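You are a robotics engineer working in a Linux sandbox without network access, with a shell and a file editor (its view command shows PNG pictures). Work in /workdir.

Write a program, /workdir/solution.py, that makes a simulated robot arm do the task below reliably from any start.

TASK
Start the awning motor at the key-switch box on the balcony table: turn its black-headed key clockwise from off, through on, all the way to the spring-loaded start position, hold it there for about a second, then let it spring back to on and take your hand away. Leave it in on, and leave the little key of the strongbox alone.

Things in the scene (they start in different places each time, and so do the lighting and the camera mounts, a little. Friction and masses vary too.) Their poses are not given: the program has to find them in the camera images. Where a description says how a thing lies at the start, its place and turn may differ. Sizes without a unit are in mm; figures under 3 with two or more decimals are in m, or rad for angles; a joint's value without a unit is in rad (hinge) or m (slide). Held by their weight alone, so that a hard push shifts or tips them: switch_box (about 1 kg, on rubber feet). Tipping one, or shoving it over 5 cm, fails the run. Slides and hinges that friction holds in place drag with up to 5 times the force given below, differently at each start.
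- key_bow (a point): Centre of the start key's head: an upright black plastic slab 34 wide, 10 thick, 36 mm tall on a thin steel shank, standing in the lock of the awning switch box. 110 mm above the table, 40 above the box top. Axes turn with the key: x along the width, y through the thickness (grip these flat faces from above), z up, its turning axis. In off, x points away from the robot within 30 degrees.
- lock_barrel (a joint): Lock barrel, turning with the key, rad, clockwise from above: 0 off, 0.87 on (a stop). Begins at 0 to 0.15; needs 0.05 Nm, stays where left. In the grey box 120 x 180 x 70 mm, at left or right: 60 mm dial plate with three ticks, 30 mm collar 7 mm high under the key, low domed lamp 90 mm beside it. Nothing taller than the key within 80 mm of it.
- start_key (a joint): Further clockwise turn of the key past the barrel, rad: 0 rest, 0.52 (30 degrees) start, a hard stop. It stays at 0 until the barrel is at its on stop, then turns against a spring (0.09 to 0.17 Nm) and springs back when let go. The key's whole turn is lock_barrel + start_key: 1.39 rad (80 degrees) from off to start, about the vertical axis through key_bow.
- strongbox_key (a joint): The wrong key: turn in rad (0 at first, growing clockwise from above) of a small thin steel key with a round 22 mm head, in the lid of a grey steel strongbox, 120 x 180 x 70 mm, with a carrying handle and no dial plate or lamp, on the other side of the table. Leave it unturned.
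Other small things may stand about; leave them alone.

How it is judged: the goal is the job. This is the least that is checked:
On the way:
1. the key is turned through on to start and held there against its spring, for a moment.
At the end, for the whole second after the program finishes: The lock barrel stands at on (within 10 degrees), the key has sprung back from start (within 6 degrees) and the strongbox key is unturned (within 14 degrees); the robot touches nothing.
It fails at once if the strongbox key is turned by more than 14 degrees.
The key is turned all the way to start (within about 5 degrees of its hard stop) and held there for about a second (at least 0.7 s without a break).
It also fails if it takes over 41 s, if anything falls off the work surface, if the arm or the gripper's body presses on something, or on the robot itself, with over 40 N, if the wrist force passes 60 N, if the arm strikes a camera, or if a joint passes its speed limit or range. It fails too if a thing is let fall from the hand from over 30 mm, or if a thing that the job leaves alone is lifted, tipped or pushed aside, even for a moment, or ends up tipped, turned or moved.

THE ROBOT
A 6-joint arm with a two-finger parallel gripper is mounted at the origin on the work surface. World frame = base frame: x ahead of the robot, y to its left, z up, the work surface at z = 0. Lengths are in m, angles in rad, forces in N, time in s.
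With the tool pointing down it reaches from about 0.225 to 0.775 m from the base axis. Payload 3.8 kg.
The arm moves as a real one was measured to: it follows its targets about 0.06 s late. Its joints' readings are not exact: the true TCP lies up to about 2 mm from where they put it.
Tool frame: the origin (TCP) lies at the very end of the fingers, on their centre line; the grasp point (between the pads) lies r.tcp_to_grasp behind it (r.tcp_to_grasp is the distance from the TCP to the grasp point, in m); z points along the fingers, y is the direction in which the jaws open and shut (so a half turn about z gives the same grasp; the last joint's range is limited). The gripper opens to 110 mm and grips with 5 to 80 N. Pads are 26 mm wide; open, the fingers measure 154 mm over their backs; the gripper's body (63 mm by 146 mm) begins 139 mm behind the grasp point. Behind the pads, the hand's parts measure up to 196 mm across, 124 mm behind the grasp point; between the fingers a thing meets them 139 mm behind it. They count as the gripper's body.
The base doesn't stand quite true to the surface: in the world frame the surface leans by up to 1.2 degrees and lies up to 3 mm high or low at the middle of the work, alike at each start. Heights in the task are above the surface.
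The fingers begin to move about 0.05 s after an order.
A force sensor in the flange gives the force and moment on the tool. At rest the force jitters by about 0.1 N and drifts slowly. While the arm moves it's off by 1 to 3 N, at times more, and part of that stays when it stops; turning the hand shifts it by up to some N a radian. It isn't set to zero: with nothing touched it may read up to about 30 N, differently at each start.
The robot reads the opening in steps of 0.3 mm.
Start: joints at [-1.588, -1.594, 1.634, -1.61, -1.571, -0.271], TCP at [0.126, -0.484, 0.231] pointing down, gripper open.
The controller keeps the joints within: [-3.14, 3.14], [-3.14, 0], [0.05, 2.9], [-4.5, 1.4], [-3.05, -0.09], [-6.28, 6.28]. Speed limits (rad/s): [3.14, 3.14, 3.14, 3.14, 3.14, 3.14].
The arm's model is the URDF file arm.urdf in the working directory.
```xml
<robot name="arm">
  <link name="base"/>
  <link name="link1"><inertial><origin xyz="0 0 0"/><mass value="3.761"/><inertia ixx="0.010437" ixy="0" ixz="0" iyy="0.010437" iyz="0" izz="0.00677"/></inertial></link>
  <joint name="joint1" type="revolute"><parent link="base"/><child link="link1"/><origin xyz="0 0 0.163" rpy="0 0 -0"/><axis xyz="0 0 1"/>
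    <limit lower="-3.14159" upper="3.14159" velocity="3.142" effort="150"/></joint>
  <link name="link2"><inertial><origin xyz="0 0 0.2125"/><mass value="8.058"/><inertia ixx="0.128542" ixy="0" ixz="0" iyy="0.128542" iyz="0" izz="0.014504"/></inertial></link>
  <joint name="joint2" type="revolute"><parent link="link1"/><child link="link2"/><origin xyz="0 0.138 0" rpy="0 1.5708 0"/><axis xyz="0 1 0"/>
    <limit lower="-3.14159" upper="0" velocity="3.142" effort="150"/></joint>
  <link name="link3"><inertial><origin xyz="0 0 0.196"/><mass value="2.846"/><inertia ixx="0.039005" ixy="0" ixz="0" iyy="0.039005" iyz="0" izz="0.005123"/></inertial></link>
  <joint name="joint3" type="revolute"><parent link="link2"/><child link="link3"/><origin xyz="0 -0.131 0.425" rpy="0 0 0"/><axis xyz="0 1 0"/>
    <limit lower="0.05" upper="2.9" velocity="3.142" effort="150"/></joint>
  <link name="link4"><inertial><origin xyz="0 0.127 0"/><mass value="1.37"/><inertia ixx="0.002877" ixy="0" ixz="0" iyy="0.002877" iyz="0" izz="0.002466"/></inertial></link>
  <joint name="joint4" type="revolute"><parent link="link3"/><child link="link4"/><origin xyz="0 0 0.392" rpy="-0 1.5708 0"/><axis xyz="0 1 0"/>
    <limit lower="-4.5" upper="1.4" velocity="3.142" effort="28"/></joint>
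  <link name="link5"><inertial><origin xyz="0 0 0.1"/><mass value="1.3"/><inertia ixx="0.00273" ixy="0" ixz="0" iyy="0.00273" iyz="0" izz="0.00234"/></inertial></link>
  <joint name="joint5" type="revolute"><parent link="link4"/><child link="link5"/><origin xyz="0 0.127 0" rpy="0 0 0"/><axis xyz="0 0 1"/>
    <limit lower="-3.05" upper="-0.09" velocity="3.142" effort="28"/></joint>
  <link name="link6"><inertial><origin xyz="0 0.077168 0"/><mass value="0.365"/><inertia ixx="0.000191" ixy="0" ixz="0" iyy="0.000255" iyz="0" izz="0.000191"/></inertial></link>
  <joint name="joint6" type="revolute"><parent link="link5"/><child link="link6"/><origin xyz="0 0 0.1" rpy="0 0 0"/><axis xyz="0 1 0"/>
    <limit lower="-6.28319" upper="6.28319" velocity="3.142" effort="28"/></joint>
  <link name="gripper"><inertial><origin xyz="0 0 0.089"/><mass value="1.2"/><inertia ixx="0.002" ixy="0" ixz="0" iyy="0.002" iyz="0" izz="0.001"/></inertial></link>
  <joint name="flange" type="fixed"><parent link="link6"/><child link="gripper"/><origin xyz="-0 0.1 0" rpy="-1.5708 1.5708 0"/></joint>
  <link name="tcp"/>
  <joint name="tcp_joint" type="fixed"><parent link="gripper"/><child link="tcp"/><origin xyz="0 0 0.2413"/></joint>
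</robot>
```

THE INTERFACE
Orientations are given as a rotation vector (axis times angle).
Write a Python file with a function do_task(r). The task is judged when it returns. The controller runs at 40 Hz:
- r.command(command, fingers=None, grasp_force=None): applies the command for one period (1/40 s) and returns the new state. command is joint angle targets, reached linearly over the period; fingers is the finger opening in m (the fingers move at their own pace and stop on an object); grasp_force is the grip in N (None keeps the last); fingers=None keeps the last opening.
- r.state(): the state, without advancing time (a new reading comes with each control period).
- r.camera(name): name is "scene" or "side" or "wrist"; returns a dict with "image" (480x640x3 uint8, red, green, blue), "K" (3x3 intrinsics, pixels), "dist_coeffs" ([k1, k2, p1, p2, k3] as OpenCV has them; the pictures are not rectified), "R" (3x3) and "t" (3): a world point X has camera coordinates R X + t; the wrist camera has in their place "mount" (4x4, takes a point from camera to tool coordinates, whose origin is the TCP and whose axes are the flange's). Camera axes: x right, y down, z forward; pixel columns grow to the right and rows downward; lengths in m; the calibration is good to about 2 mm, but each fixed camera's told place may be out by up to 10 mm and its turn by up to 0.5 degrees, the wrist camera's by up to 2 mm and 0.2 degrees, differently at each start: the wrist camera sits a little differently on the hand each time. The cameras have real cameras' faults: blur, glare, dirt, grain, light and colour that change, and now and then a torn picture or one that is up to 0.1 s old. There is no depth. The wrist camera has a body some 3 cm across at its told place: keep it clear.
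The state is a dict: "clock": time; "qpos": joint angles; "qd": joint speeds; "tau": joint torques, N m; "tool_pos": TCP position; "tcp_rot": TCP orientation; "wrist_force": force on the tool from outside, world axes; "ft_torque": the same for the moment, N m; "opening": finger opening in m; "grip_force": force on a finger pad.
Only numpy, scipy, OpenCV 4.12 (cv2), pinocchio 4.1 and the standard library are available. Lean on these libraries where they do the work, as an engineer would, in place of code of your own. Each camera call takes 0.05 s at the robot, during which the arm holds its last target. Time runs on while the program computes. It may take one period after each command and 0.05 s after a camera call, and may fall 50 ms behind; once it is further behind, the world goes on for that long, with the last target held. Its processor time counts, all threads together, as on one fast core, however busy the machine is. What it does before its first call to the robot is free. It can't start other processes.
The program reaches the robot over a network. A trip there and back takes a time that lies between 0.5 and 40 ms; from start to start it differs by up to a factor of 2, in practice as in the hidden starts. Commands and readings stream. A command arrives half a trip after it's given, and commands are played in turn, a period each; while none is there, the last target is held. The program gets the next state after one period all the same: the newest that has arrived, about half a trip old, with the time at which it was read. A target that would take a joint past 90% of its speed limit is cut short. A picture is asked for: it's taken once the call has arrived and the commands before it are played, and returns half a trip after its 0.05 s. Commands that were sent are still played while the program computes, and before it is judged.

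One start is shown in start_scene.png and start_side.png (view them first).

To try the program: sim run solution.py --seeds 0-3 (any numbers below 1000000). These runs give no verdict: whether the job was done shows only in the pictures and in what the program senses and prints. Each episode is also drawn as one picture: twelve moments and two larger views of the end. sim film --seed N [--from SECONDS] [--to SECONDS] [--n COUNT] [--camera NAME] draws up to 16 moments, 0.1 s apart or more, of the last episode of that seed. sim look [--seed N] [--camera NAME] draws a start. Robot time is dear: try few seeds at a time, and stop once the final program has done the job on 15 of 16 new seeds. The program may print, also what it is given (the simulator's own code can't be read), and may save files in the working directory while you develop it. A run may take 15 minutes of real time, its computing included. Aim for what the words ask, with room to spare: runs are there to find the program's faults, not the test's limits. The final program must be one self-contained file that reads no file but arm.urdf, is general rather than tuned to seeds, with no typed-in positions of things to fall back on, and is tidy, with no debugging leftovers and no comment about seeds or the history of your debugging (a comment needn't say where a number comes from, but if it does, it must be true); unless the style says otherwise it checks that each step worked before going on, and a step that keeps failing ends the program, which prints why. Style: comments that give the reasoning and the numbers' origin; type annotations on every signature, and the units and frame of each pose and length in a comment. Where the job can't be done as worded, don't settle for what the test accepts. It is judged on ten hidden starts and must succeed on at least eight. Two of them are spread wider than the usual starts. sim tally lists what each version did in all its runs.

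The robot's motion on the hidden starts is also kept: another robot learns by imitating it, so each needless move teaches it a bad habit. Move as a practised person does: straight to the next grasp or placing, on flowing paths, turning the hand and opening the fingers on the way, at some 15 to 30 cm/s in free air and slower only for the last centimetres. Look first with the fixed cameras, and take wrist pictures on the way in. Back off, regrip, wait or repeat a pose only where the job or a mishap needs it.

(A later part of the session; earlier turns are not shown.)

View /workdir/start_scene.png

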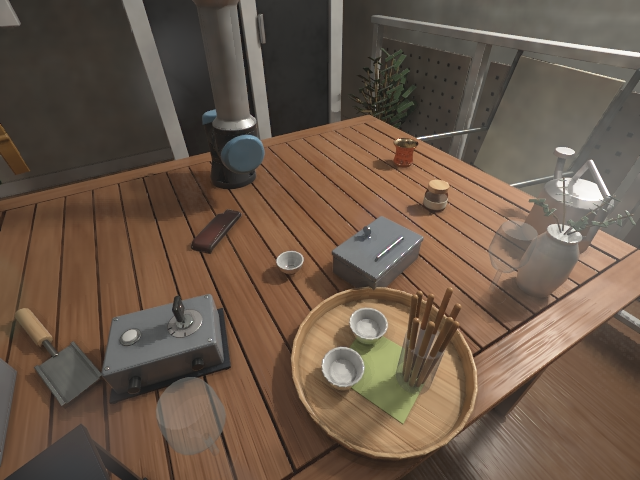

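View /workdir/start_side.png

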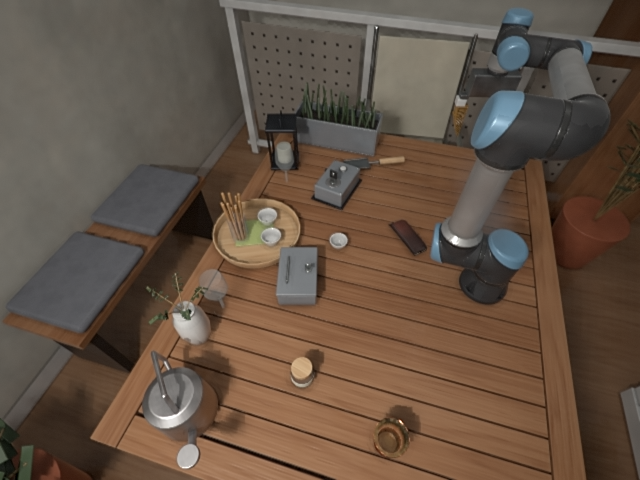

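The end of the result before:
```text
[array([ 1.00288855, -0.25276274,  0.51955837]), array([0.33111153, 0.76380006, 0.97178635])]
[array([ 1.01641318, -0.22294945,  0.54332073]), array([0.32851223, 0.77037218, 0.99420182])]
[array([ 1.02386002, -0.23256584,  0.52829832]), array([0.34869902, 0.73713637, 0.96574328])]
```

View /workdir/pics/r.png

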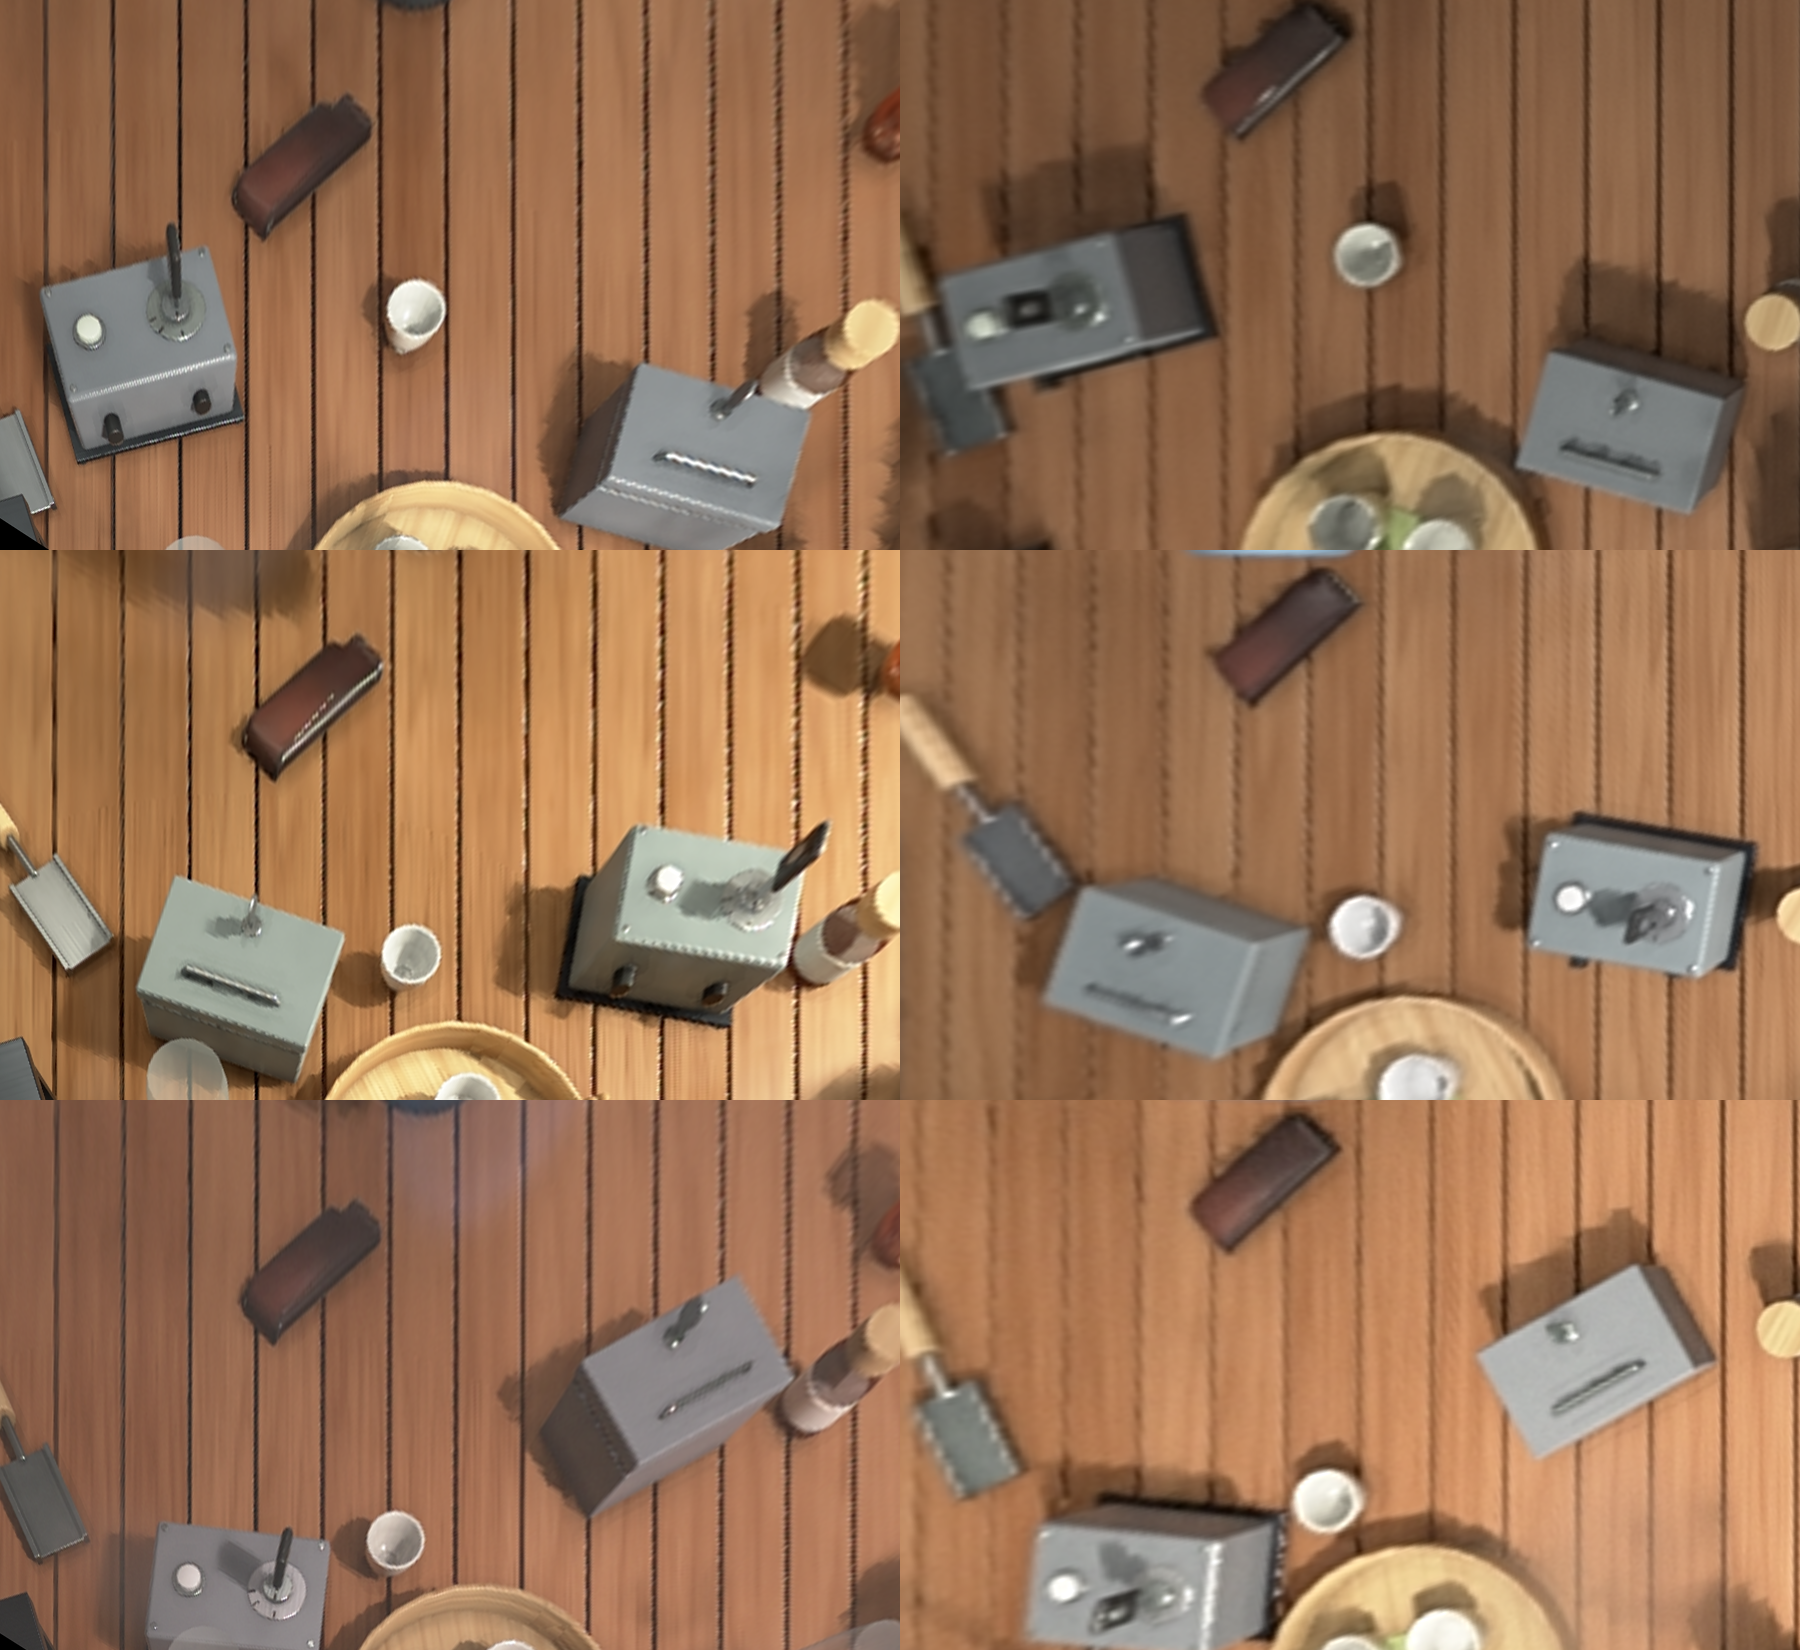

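```bash
cd /workdir; cat > coarse.py <<'E'
import pickle,cv2,numpy as np,time
def proj(c,X):
    P=X@c['R'].T+c['t']; u=P[...,:2]/P[...,2:]; r2=(u*u).sum(-1,keepdims=True); k=c['dist_coeffs']
    u=u*(1+r2*(k[0]+r2*(k[1]+r2*k[4])))
    return (u*np.diag(c['K'])[:2]+c['K'][:2,2]).astype(np.float32)
C=0.004
xs=np.arange(0.1,0.92,C); ys=np.arange(-0.56,0.56,C)
X=np.stack([*np.meshgrid(xs,ys,indexing='ij'),np.full((len(xs),len(ys)),0.07)],-1)
def cands(cams):
    maps=[]
    for c in cams:
        im=cv2.GaussianBlur(c['image'].astype(np.float32),(0,0),1.0)+8
        w=np.log(im[...,0]/im[...,2])
        w=cv2.remap(w,proj(c,X),None,cv2.INTER_LINEAR,borderMode=cv2.BORDER_REPLICATE)
        lo,hi=np.percentile(w,[3,55])
        maps.append(np.clip((hi-w)/(hi-lo),0,1))
    g=np.minimum(*maps).astype(np.float32)
    a=np.arange(-32,33)*C; U,V=np.meshgrid(a,a,indexing='ij')
    yaws=np.radians(np.arange(-60,61,5)); S=[]
    for y in yaws:
        d=np.maximum(abs(U*np.cos(y)+V*np.sin(y))-.06,abs(-U*np.sin(y)+V*np.cos(y))-.09)
        i=d<0; o=(d>0)&(d<.02)
        S.append(cv2.filter2D(g,-1,(i/i.sum()-o/o.sum()).astype(np.float32)))
    S=np.array(S); b=S.max(0); out=[]
    for k in range(4):
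        i,j=np.unravel_index(b.argmax(),b.shape)
        out.append((xs[i],ys[j],yaws[S[:,i,j].argmax()],b[i,j])); cv2.circle(b,(int(j),int(i)),30,-1,-1)
    return out,g
if __name__=='__main__':
    ims=[]
    for s in range(24):
        d=pickle.load(open(f'data/s{s}.pkl','rb')); t=time.time()
        o,g=cands([d[n][0] for n in('scene','side')])
        print(s,round(time.time()-t,2),np.round(o,2).tolist())
        v=cv2.cvtColor((g*255).astype(np.uint8),cv2.COLOR_GRAY2BGR)
        for x,y,a,_ in o[:2]:
            p=np.array([[-.06,-.09],[.06,-.09],[.06,.09],[-.06,.09]])@np.array([[np.cos(a),np.sin(a)],[-np.sin(a),np.cos(a)]])+[x,y]
            cv2.polylines(v,[np.int32(((p-[xs[0],ys[0]])/C)[:,::-1].round())],True,(0,0,255))
        ims.append(v)
    cv2.imwrite('pics/r.png',np.vstack([np.hstack(ims[i*6:i*6+6]) for i in range(4)]))
E
python3 coarse.py
```

View /workdir/pics/r.png

```text
0 0.1 [[0.52, -0.21, 0.17, 0.81], [0.63, 0.32, 0.35, 0.72], [0.81, 0.41, 0.87, 0.31], [0.1, -0.05, 0.0, 0.27]]
1 0.08 [[0.52, -0.32, 0.26, 0.78], [0.64, 0.26, -0.26, 0.77], [0.1, -0.04, -1.05, 0.38], [0.82, 0.38, 0.09, 0.3]]
2 0.08 [[0.62, -0.21, -0.26, 0.77], [0.55, 0.27, -0.17, 0.7], [0.59, -0.56, -1.05, 0.44], [0.77, -0.56, 0.0, 0.43]]
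3 0.08 [[0.54, 0.21, 0.0, 0.84], [0.55, -0.27, 0.26, 0.83], [0.6, -0.56, 1.05, 0.42], [0.1, -0.03, -1.05, 0.35]]
4 0.07 [[0.52, -0.15, -0.17, 0.79], [0.44, 0.24, 0.52, 0.74], [0.12, -0.02, -1.05, 0.32], [0.82, 0.39, 0.0, 0.25]]
5 0.08 [[0.44, -0.14, 0.0, 0.83], [0.58, 0.3, -0.44, 0.77], [0.1, -0.03, -1.05, 0.38], [0.81, 0.44, 0.0, 0.3]]
6 0.08 [[0.72, -0.22, -0.26, 0.78], [0.5, 0.25, 0.0, 0.68], [0.1, -0.04, -1.05, 0.42], [0.48, 0.37, 0.17, 0.25]]
7 0.08 [[0.44, -0.21, 0.0, 0.82], [0.57, 0.32, 0.44, 0.73], [0.11, -0.03, -1.05, 0.41], [0.82, 0.41, 0.79, 0.27]]
8 0.08 [[0.5, -0.11, 0.17, 0.78], [0.75, -0.56, 1.05, 0.53], [0.54, 0.29, 0.0, 0.52], [0.1, -0.05, 1.05, 0.27]]
9 0.08 [[0.49, -0.22, 0.0, 0.81], [0.6, 0.19, 0.26, 0.75], [0.1, -0.03, -1.05, 0.45], [0.73, -0.52, -0.52, 0.36]]
10 0.08 [[0.52, -0.33, 0.26, 0.81], [0.5, 0.33, 0.0, 0.71], [0.1, -0.02, -1.05, 0.38], [0.82, 0.42, 1.05, 0.26]]
11 0.08 [[0.39, 0.12, -0.52, 0.77], [0.46, -0.28, -0.79, 0.61], [0.1, -0.04, -1.05, 0.37], [0.84, 0.4, 0.35, 0.26]]
12 0.08 [[0.46, -0.2, -0.35, 0.8], [0.48, 0.16, -0.17, 0.76], [0.1, -0.05, -1.05, 0.46], [0.84, 0.41, 0.35, 0.33]]
13 0.08 [[0.56, -0.29, -0.17, 0.82], [0.56, 0.3, -0.52, 0.79], [0.1, -0.04, -1.05, 0.39], [0.54, -0.53, 1.05, 0.38]]
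14 0.08 [[0.6, 0.19, 0.17, 0.74], [0.5, -0.27, 0.26, 0.72], [0.75, -0.54, -0.79, 0.45], [0.11, -0.03, -1.05, 0.37]]
15 0.09 [[0.49, -0.34, -0.44, 0.75], [0.57, 0.22, 0.0, 0.71], [0.1, -0.03, 1.05, 0.43], [0.83, 0.41, 0.52, 0.26]]
16 0.08 [[0.47, 0.24, 0.52, 0.83], [0.69, -0.21, -0.09, 0.77], [0.1, -0.05, -1.05, 0.4], [0.91, -0.42, 1.05, 0.31]]
17 0.08 [[0.52, -0.1, 0.52, 0.83], [0.46, 0.19, 0.0, 0.77], [0.1, -0.04, -1.05, 0.31], [0.8, 0.48, 0.0, 0.24]]
18 0.08 [[0.59, 0.27, 0.0, 0.78], [0.54, -0.13, -0.44, 0.68], [0.75, -0.54, -0.52, 0.43], [0.1, -0.03, -1.05, 0.42]]
19 0.08 [[0.45, 0.14, 0.17, 0.77], [0.44, -0.12, -0.26, 0.72], [0.73, -0.56, 0.0, 0.51], [0.9, -0.42, 1.05, 0.27]]
20 0.08 [[0.46, 0.26, 0.17, 0.82], [0.53, -0.22, 0.17, 0.78], [0.11, -0.02, -1.05, 0.3], [0.82, 0.41, 1.05, 0.28]]
21 0.08 [[0.6, -0.2, -0.7, 0.79], [0.58, 0.22, -0.26, 0.69], [0.11, -0.03, -1.05, 0.43], [0.81, 0.4, 0.96, 0.34]]
22 0.09 [[0.48, -0.22, -0.17, 0.78], [0.58, 0.22, 0.7, 0.73], [0.57, -0.55, 1.05, 0.35], [0.8, 0.39, 0.0, 0.29]]
23 0.08 [[0.48, -0.17, -0.44, 0.8], [0.55, 0.33, -0.17, 0.72], [0.76, -0.56, 0.0, 0.55], [0.81, 0.39, 0.0, 0.3]]
```

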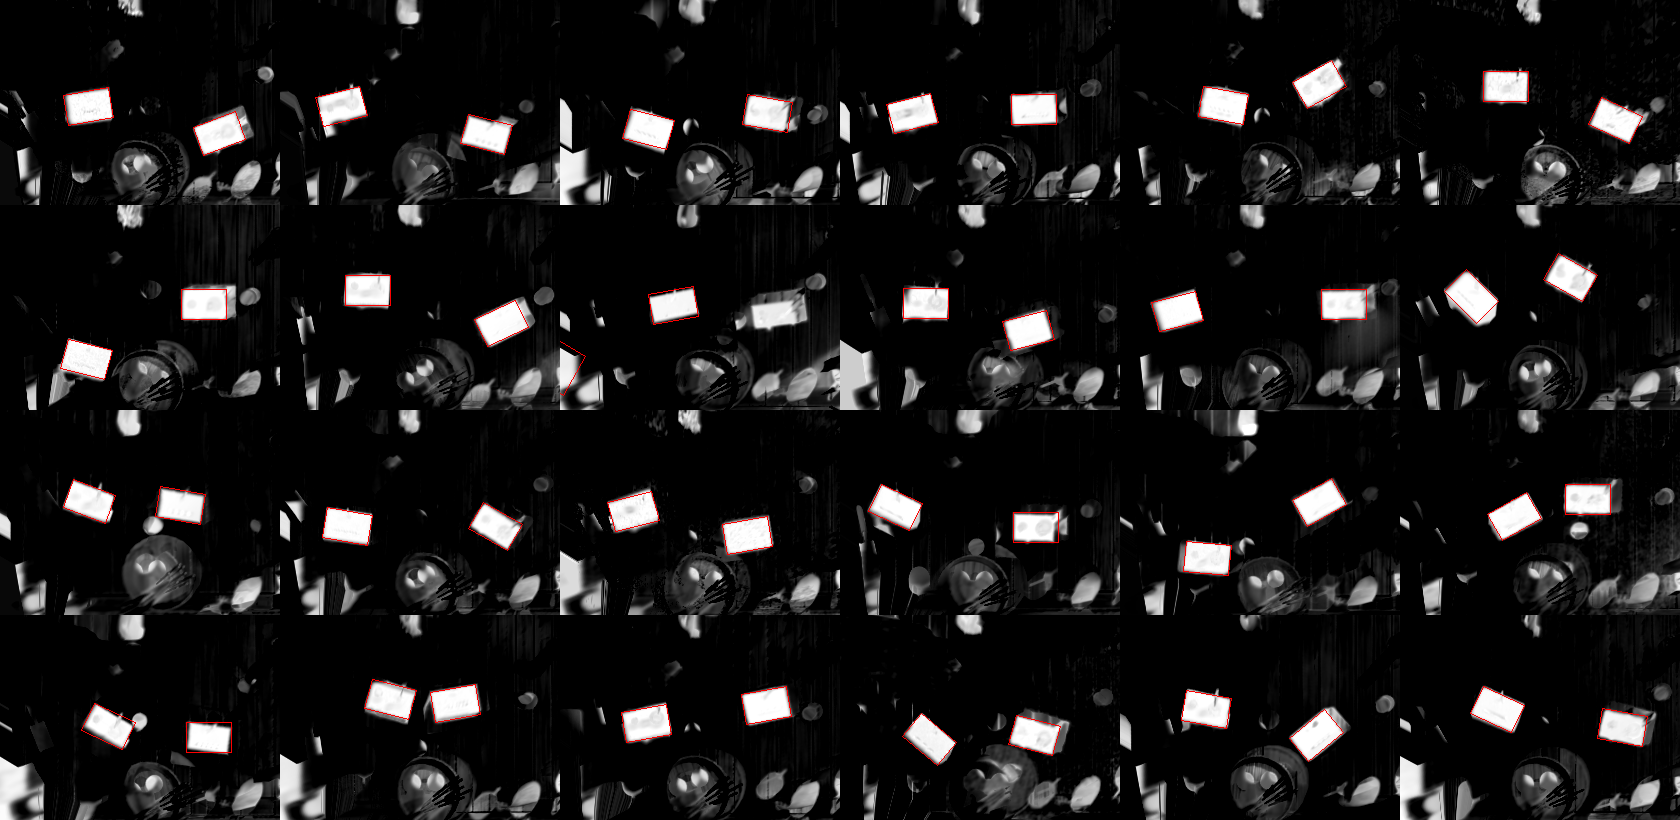

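```bash
cd /workdir; cat > mk_exp.py <<'E'
src=open('coarse.py').read().split("if __name__")[0]
src+='''
import pinocchio as pin
from scipy.spatial.transform import Rotation as Rot
M=pin.buildModelFromUrdf('arm.urdf'); D=M.createData(); F=M.getFrameId('tcp')
def down(a): return Rot.from_euler('z',a).as_matrix()@np.diag([-1.,1,-1])
def ik(q,p,R):
    q=q.copy()
    for _ in range(10):
        J=pin.computeFrameJacobian(M,D,q,F,pin.LOCAL_WORLD_ALIGNED); T=pin.updateFramePlacement(M,D,F)
        e=np.r_[p-T.translation,pin.log3(R@T.rotation.T)]
        if np.linalg.norm(e)<1e-6: break
        q+=np.linalg.solve(J,e)
    return q
def do_task(r):
    cams=[r.camera(n) for n in('scene','side')]
    o,_=cands(cams); best=None
    for x,y,a,sc in o[:3]:
        v=0
        for c in cams:
            g=np.log(c['image'].mean(2).astype(np.float32)+8); g=cv2.GaussianBlur(g,(0,0),1)
            u=np.arange(-.02,.021,.002); U,V=np.meshgrid(u,u)
            def samp(px,py,z):
                P=np.stack([x+px*np.cos(a)-py*np.sin(a)+U,y+px*np.sin(a)+py*np.cos(a)+V,z+0*U],-1)
                return cv2.remap(g,proj(c,P),None,1)
            v+=(samp(0,-.05,.078)-samp(0,.04,.11)).max()
        if sc>.5 and abs(y)<.45 and (best is None or v>best[0]): best=(v,x,y,a)
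    _,x,y,a=best
    key=np.array([x-.04*np.sin(a),y+.04*np.cos(a),.11]); print(best)
    s=r.state(); q=s['qpos'].copy(); p=s['tool_pos'].copy(); R=Rot.from_rotvec(s['tcp_rot']).as_matrix(); yaw=np.arctan2(-R[1,0],-R[0,0])
    log={'cams':cams,'best':best,'w':[],'st':[]}
    def go(p1,y1,T,f=None):
        nonlocal q,p,yaw
        n=int(T*40)
        for i in range(1,n+1):
            t=i/n; t=t**3*(10-15*t+6*t*t)
            q=ik(q,p+(p1-p)*t,down(yaw+(y1-yaw)*t)); log['st'].append(r.command(q,fingers=f))
        p,yaw=p1,y1
    def shot():
        for _ in range(6): log['st'].append(r.command(q))
        log['w'].append((r.camera('wrist'),r.state()))
    go(key+[0,0,.11],a,3.5); shot()
    go(key+[0,0,.06],a,.6); shot()
    go(p,a,.6,.06); shot()
    go(p,a-1.39,1.5,.03); shot()
    k=int(time.time()*1e6); pickle.dump(log,open(f'/workdir/data/cap_{k}.pkl','wb')); print('KEY',k)
'''
open('exp1.py','w').write(src)
E
python3 mk_exp.py; cat > ren.sh <<'E'
awk -v P=$1 '/^seed/{s=$2; sub(":","",s)} /KEY/{print "mv data/cap_"$2".pkl data/"P s".pkl"}' log.txt | sh
E
sim run exp1.py --seeds 0-3 | tee log.txt; sh ren.sh e
python3 -c "
import pickle,cv2,numpy as np
cv2.imwrite('pics/r.png',np.vstack([np.hstack([w[0]['image'][...,::-1] for w in pickle.load(open(f'data/e{s}.pkl','rb'))['w'][1:]]) for s in range(4)]))"
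```

View /workdir/pics/r.png

```text
seed 0: ran (8.63 s, 0.07 s of it while the program computed)
  peaks (forces smoothed over 0.04 s; joint_speed as a share of its limit): {'wrist_N': 1.2, 'joint_speed': 0.55}
  printed:
    (np.float32(2.125123), np.float64(0.6320000000000005), np.float64(0.3160000000000007), np.float64(0.3490658503988659))
    KEY 1799223120767149
seed 1: ran (8.55 s, 0.06 s of it while the program computed)
  peaks (forces smoothed over 0.04 s; joint_speed as a share of its limit): {'wrist_N': 1.19, 'joint_speed': 0.55}
  printed:
    (np.float32(2.6819725), np.float64(0.5240000000000004), np.float64(-0.31599999999999984), np.float64(0.2617993877991494))
    KEY 1799223120609272
seed 2: ran (8.57 s, 0.07 s of it while the program computed)
  peaks (forces smoothed over 0.04 s; joint_speed as a share of its limit): {'wrist_N': 1.2, 'joint_speed': 0.55}
  printed:
    (np.float32(2.5249057), np.float64(0.5520000000000004), np.float64(0.2680000000000007), np.float64(-0.17453292519943295))
    KEY 1799223121035755
seed 3: ran (8.57 s, 0.07 s of it while the program computed)
  peaks (forces smoothed over 0.04 s; joint_speed as a share of its limit): {'wrist_N': 1.19, 'joint_speed': 0.55}
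  printed:
    (np.float32(2.7642035), np.float64(0.5520000000000004), np.float64(-0.2719999999999998), np.float64(0.2617993877991494))
    KEY 1799223120575655
seed 0 drawn, picture: /workdir/pics/film_28_0.png
seed 1 drawn, picture: /workdir/pics/film_28_1.png
seed 2 drawn, picture: /workdir/pics/film_28_2.png
seed 3 drawn, picture: /workdir/pics/film_28_3.png
4 run
```

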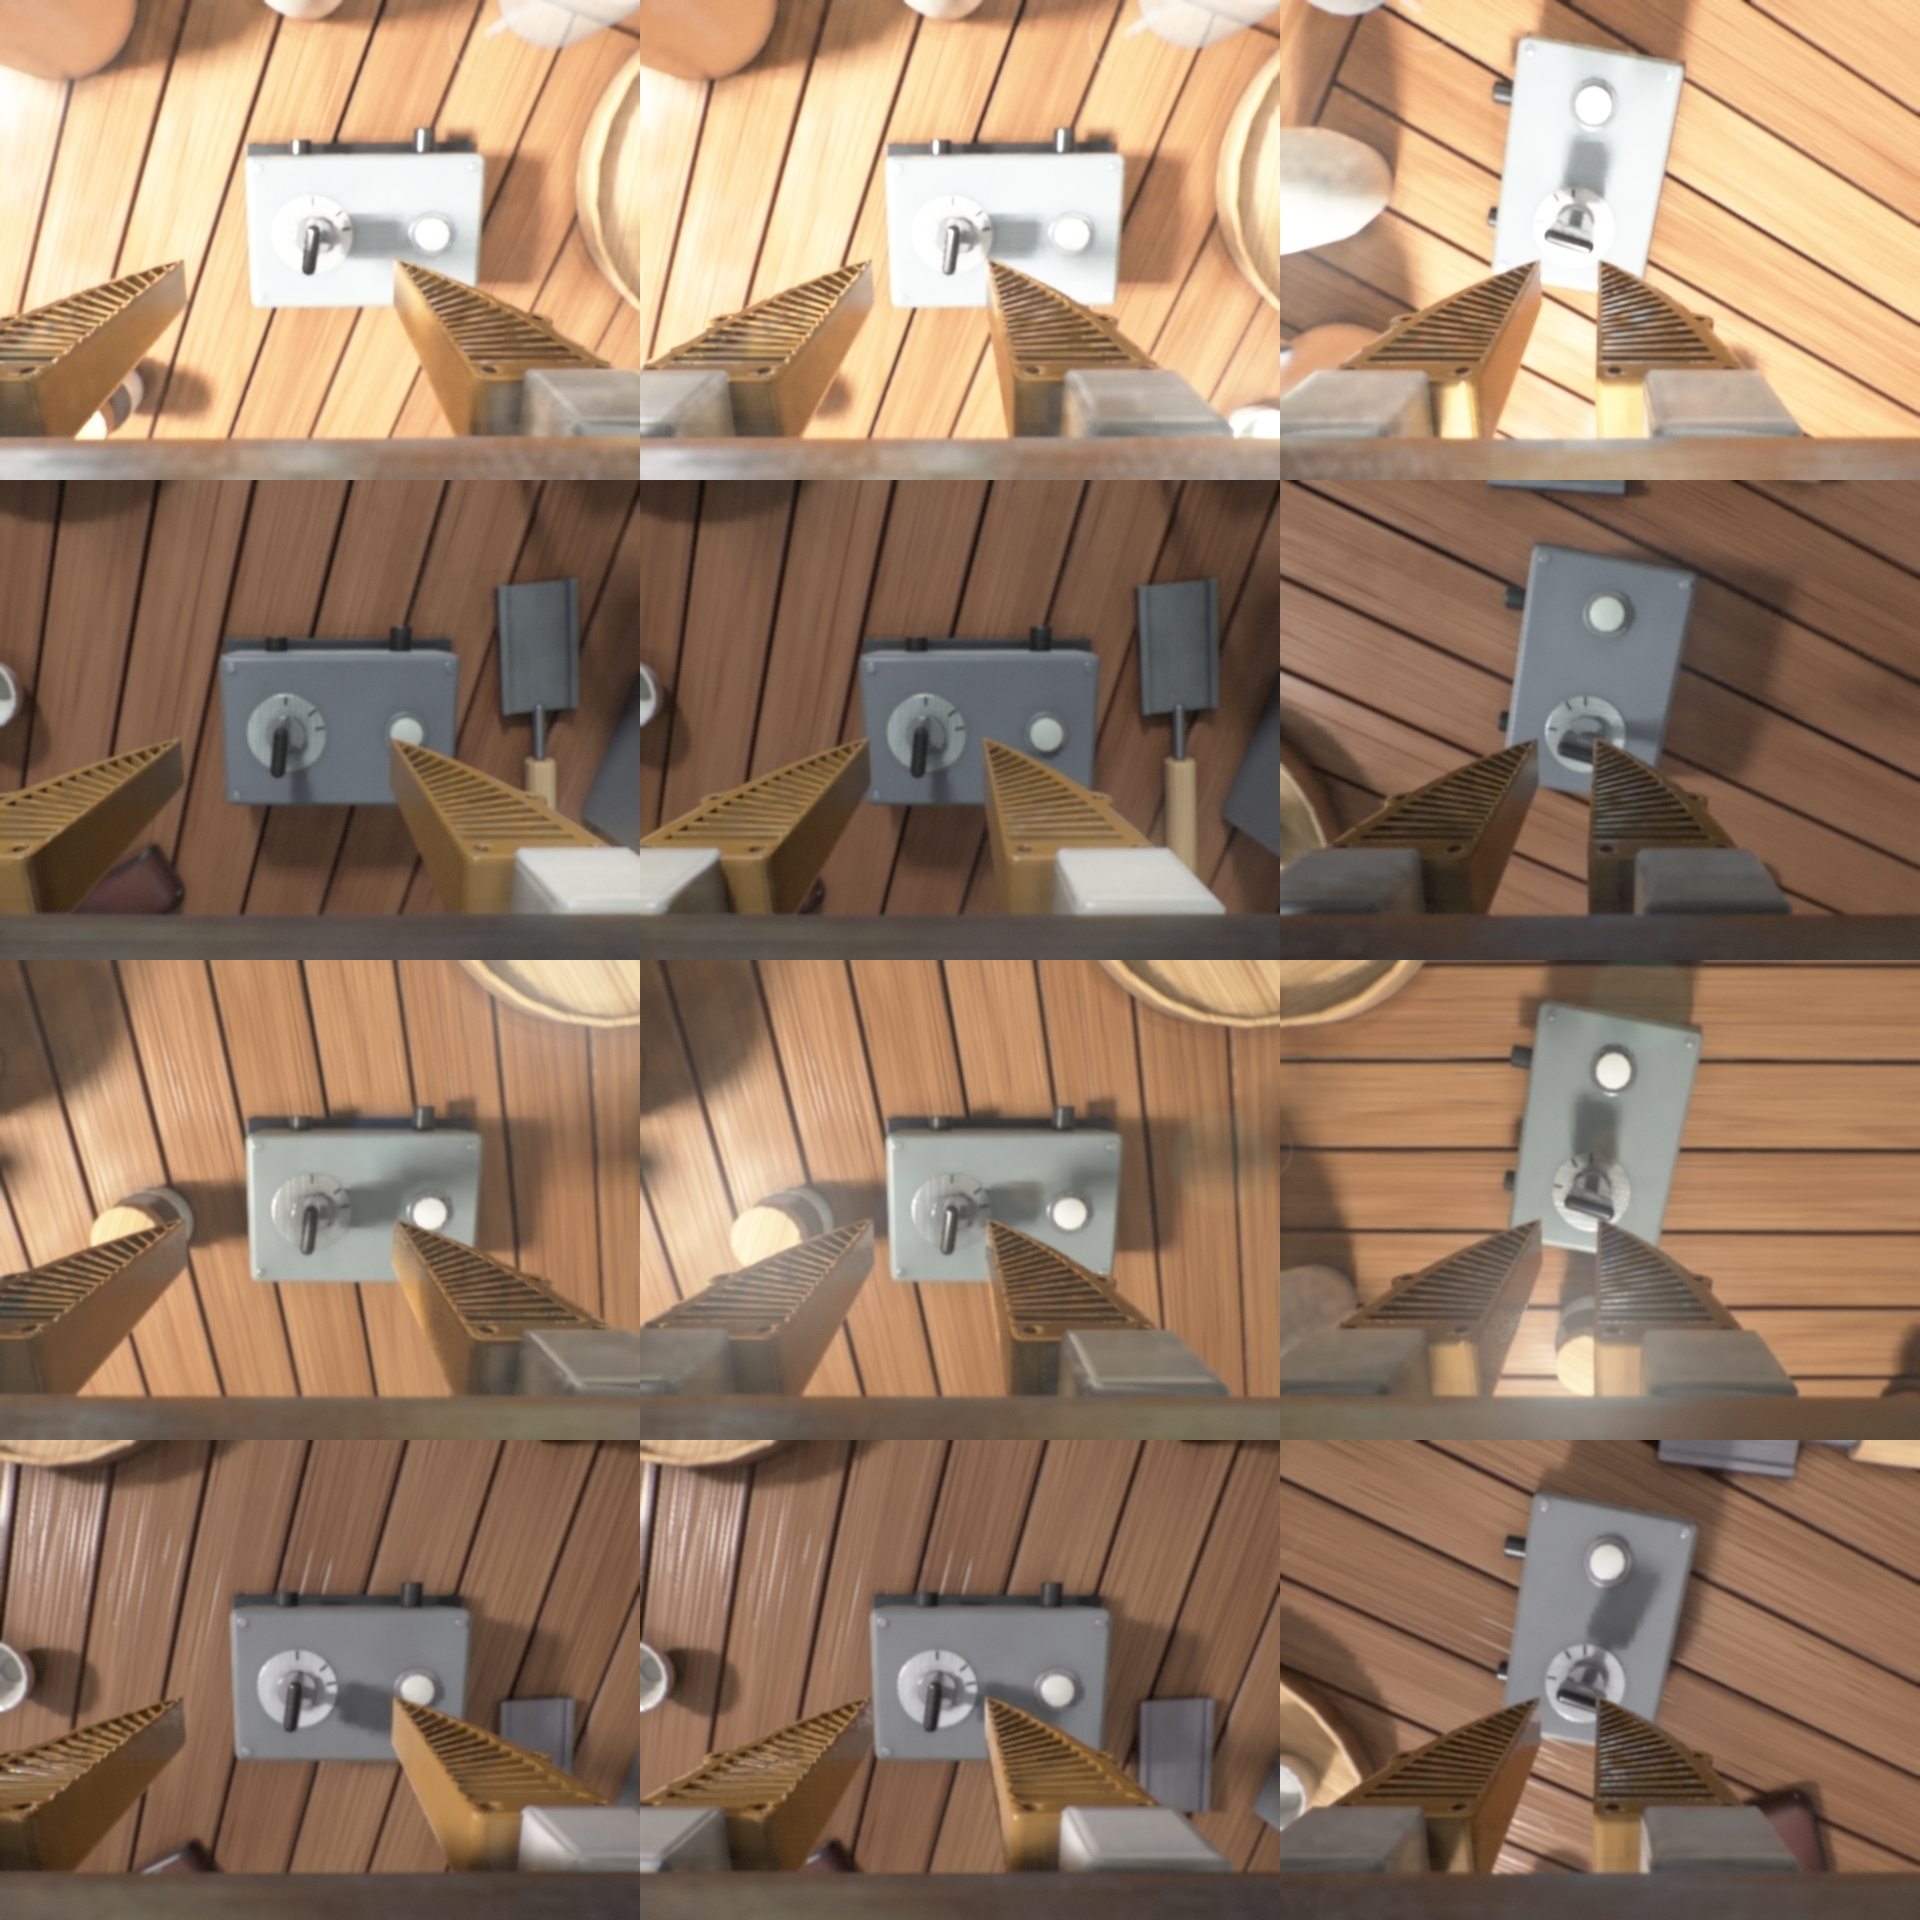

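```bash
cd /workdir; cat > wr.py <<'E'
import pickle,cv2,numpy as np
from coarse import proj
from scipy.spatial.transform import Rotation as Rot
def wcam(c,s):
    T=np.eye(4); T[:3,:3]=Rot.from_rotvec(s['tcp_rot']).as_matrix(); T[:3,3]=s['tool_pos']
    W=np.linalg.inv(T@c['mount']); return dict(c,R=W[:3,:3],t=W[:3,3])
if __name__=='__main__':
  rows=[]
  for s in range(4):
    d=pickle.load(open(f'data/e{s}.pkl','rb')); _,x,y,a=d['best']; row=[]
    for k in (0,3):
        c=wcam(*d['w'][k])
        U,V=np.meshgrid(np.arange(.08,-.08,-.00025/.9),np.arange(.12,-.12,-.00025/.9),indexing='ij')
        P=np.stack([x+U*np.cos(a)-V*np.sin(a),y+U*np.sin(a)+V*np.cos(a),.07+0*U],-1)
        row.append(cv2.remap(c['image'][...,::-1],proj(c,P),None,cv2.INTER_CUBIC))
    rows.append(np.hstack(row))
  cv2.imwrite('pics/r.png',np.vstack(rows[1:]))
  d=pickle.load(open(f'data/e0.pkl','rb'))
  for s in d['st'][::6]: print(round(s['clock'],2),s['wrist_force'].round(2),s['ft_torque'].round(3),round(s['opening'],4))
E
python3 wr.py
```

View /workdir/pics/r.png

```text
0.23 [  4.21   7.87 -13.31] [ 0.257 -0.269 -0.087] 0.1104
0.38 [  4.08   7.63 -13.14] [ 0.238 -0.261 -0.077] 0.1104
0.53 [  3.68   7.84 -13.74] [ 0.212 -0.234 -0.06 ] 0.1104
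0.68 [  2.71   7.56 -13.38] [ 0.193 -0.201 -0.086] 0.1104
0.83 [  2.48   6.99 -12.76] [ 0.172 -0.183 -0.073] 0.1104
0.98 [  2.59   7.   -13.92] [ 0.168 -0.185 -0.081] 0.1104
1.13 [  2.73   7.98 -13.74] [ 0.183 -0.158 -0.076] 0.1104
1.28 [  0.79   7.47 -13.13] [ 0.208 -0.121 -0.083] 0.1104
1.43 [  1.16   6.51 -13.55] [ 0.228 -0.102 -0.067] 0.1104
1.58 [  0.34   8.14 -13.02] [ 0.258 -0.089 -0.063] 0.1104
1.73 [  0.12   7.79 -13.51] [ 0.269 -0.063 -0.055] 0.1104
1.88 [ -1.15   6.46 -13.69] [ 0.278 -0.006 -0.058] 0.1104
2.03 [ -1.46   6.81 -13.03] [ 0.303  0.006 -0.063] 0.1104
2.18 [ -4.19   6.02 -13.55] [ 0.309  0.032 -0.053] 0.1104
2.33 [ -3.36   6.57 -13.41] [ 0.317  0.046 -0.055] 0.1104
2.48 [ -4.77   3.98 -13.83] [ 0.313  0.056 -0.05 ] 0.1104
2.63 [ -4.55   3.45 -13.26] [ 0.298  0.07  -0.05 ] 0.1104
2.78 [ -3.7    3.1  -14.86] [ 0.3    0.109 -0.049] 0.1104
2.93 [ -4.65   3.01 -13.13] [ 0.292  0.092 -0.043] 0.1104
3.08 [ -4.77   2.65 -12.97] [ 0.273  0.115 -0.056] 0.1104
3.23 [ -4.93   1.07 -13.84] [ 0.256  0.12  -0.049] 0.1104
3.38 [ -5.35   1.15 -13.68] [ 0.225  0.126 -0.052] 0.1104
3.53 [ -5.29   1.44 -13.83] [ 0.213  0.166 -0.051] 0.1104
3.68 [ -5.57   0.74 -13.62] [ 0.163  0.182 -0.044] 0.1104
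3.83 [ -5.91   0.24 -13.63] [ 0.125  0.197 -0.058] 0.1104
4.07 [ -5.8    0.65 -12.48] [ 0.141  0.216 -0.054] 0.1104
4.22 [ -4.89   0.39 -11.57] [ 0.134  0.174 -0.044] 0.1104
4.37 [ -6.16   0.79 -14.04] [ 0.139  0.199 -0.049] 0.1104
4.52 [ -5.74   0.57 -14.45] [ 0.124  0.188 -0.053] 0.1104
4.67 [ -5.82   0.38 -13.4 ] [ 0.14   0.194 -0.047] 0.1104
4.89 [ -5.66   0.75 -13.43] [ 0.136  0.202 -0.056] 0.1015
5.04 [ -5.99   0.38 -13.12] [ 0.141  0.207 -0.057] 0.063
5.19 [ -5.7    0.69 -13.16] [ 0.137  0.201 -0.051] 0.0601
5.34 [ -5.72   0.55 -13.  ] [ 0.143  0.2   -0.054] 0.0601
5.49 [ -5.52   0.6  -12.98] [ 0.133  0.209 -0.056] 0.0601
5.72 [ -5.62   0.57 -12.94] [ 0.133  0.19  -0.043] 0.0509
5.88 [ -5.33   0.69 -12.98] [ 0.157  0.185 -0.048] 0.0311
6.03 [ -5.57   2.14 -12.84] [ 0.173  0.185 -0.055] 0.0299
6.17 [ -5.3    2.84 -12.37] [ 0.216  0.13  -0.047] 0.0299
6.33 [ -4.69   4.23 -12.43] [ 0.268  0.078 -0.046] 0.0299
6.47 [ -3.16   6.59 -12.75] [ 0.295  0.005 -0.052] 0.0299
6.62 [ -1.61   7.32 -12.89] [ 0.307 -0.064 -0.067] 0.0299
6.78 [  0.1    7.62 -13.21] [ 0.311 -0.132 -0.068] 0.0299
6.92 [  1.02   8.51 -12.8 ] [ 0.3   -0.177 -0.084] 0.0299
7.08 [  1.68   8.13 -13.16] [ 0.3   -0.184 -0.078] 0.0299
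7.22 [  1.62   8.35 -13.01] [ 0.307 -0.198 -0.071] 0.0299
```

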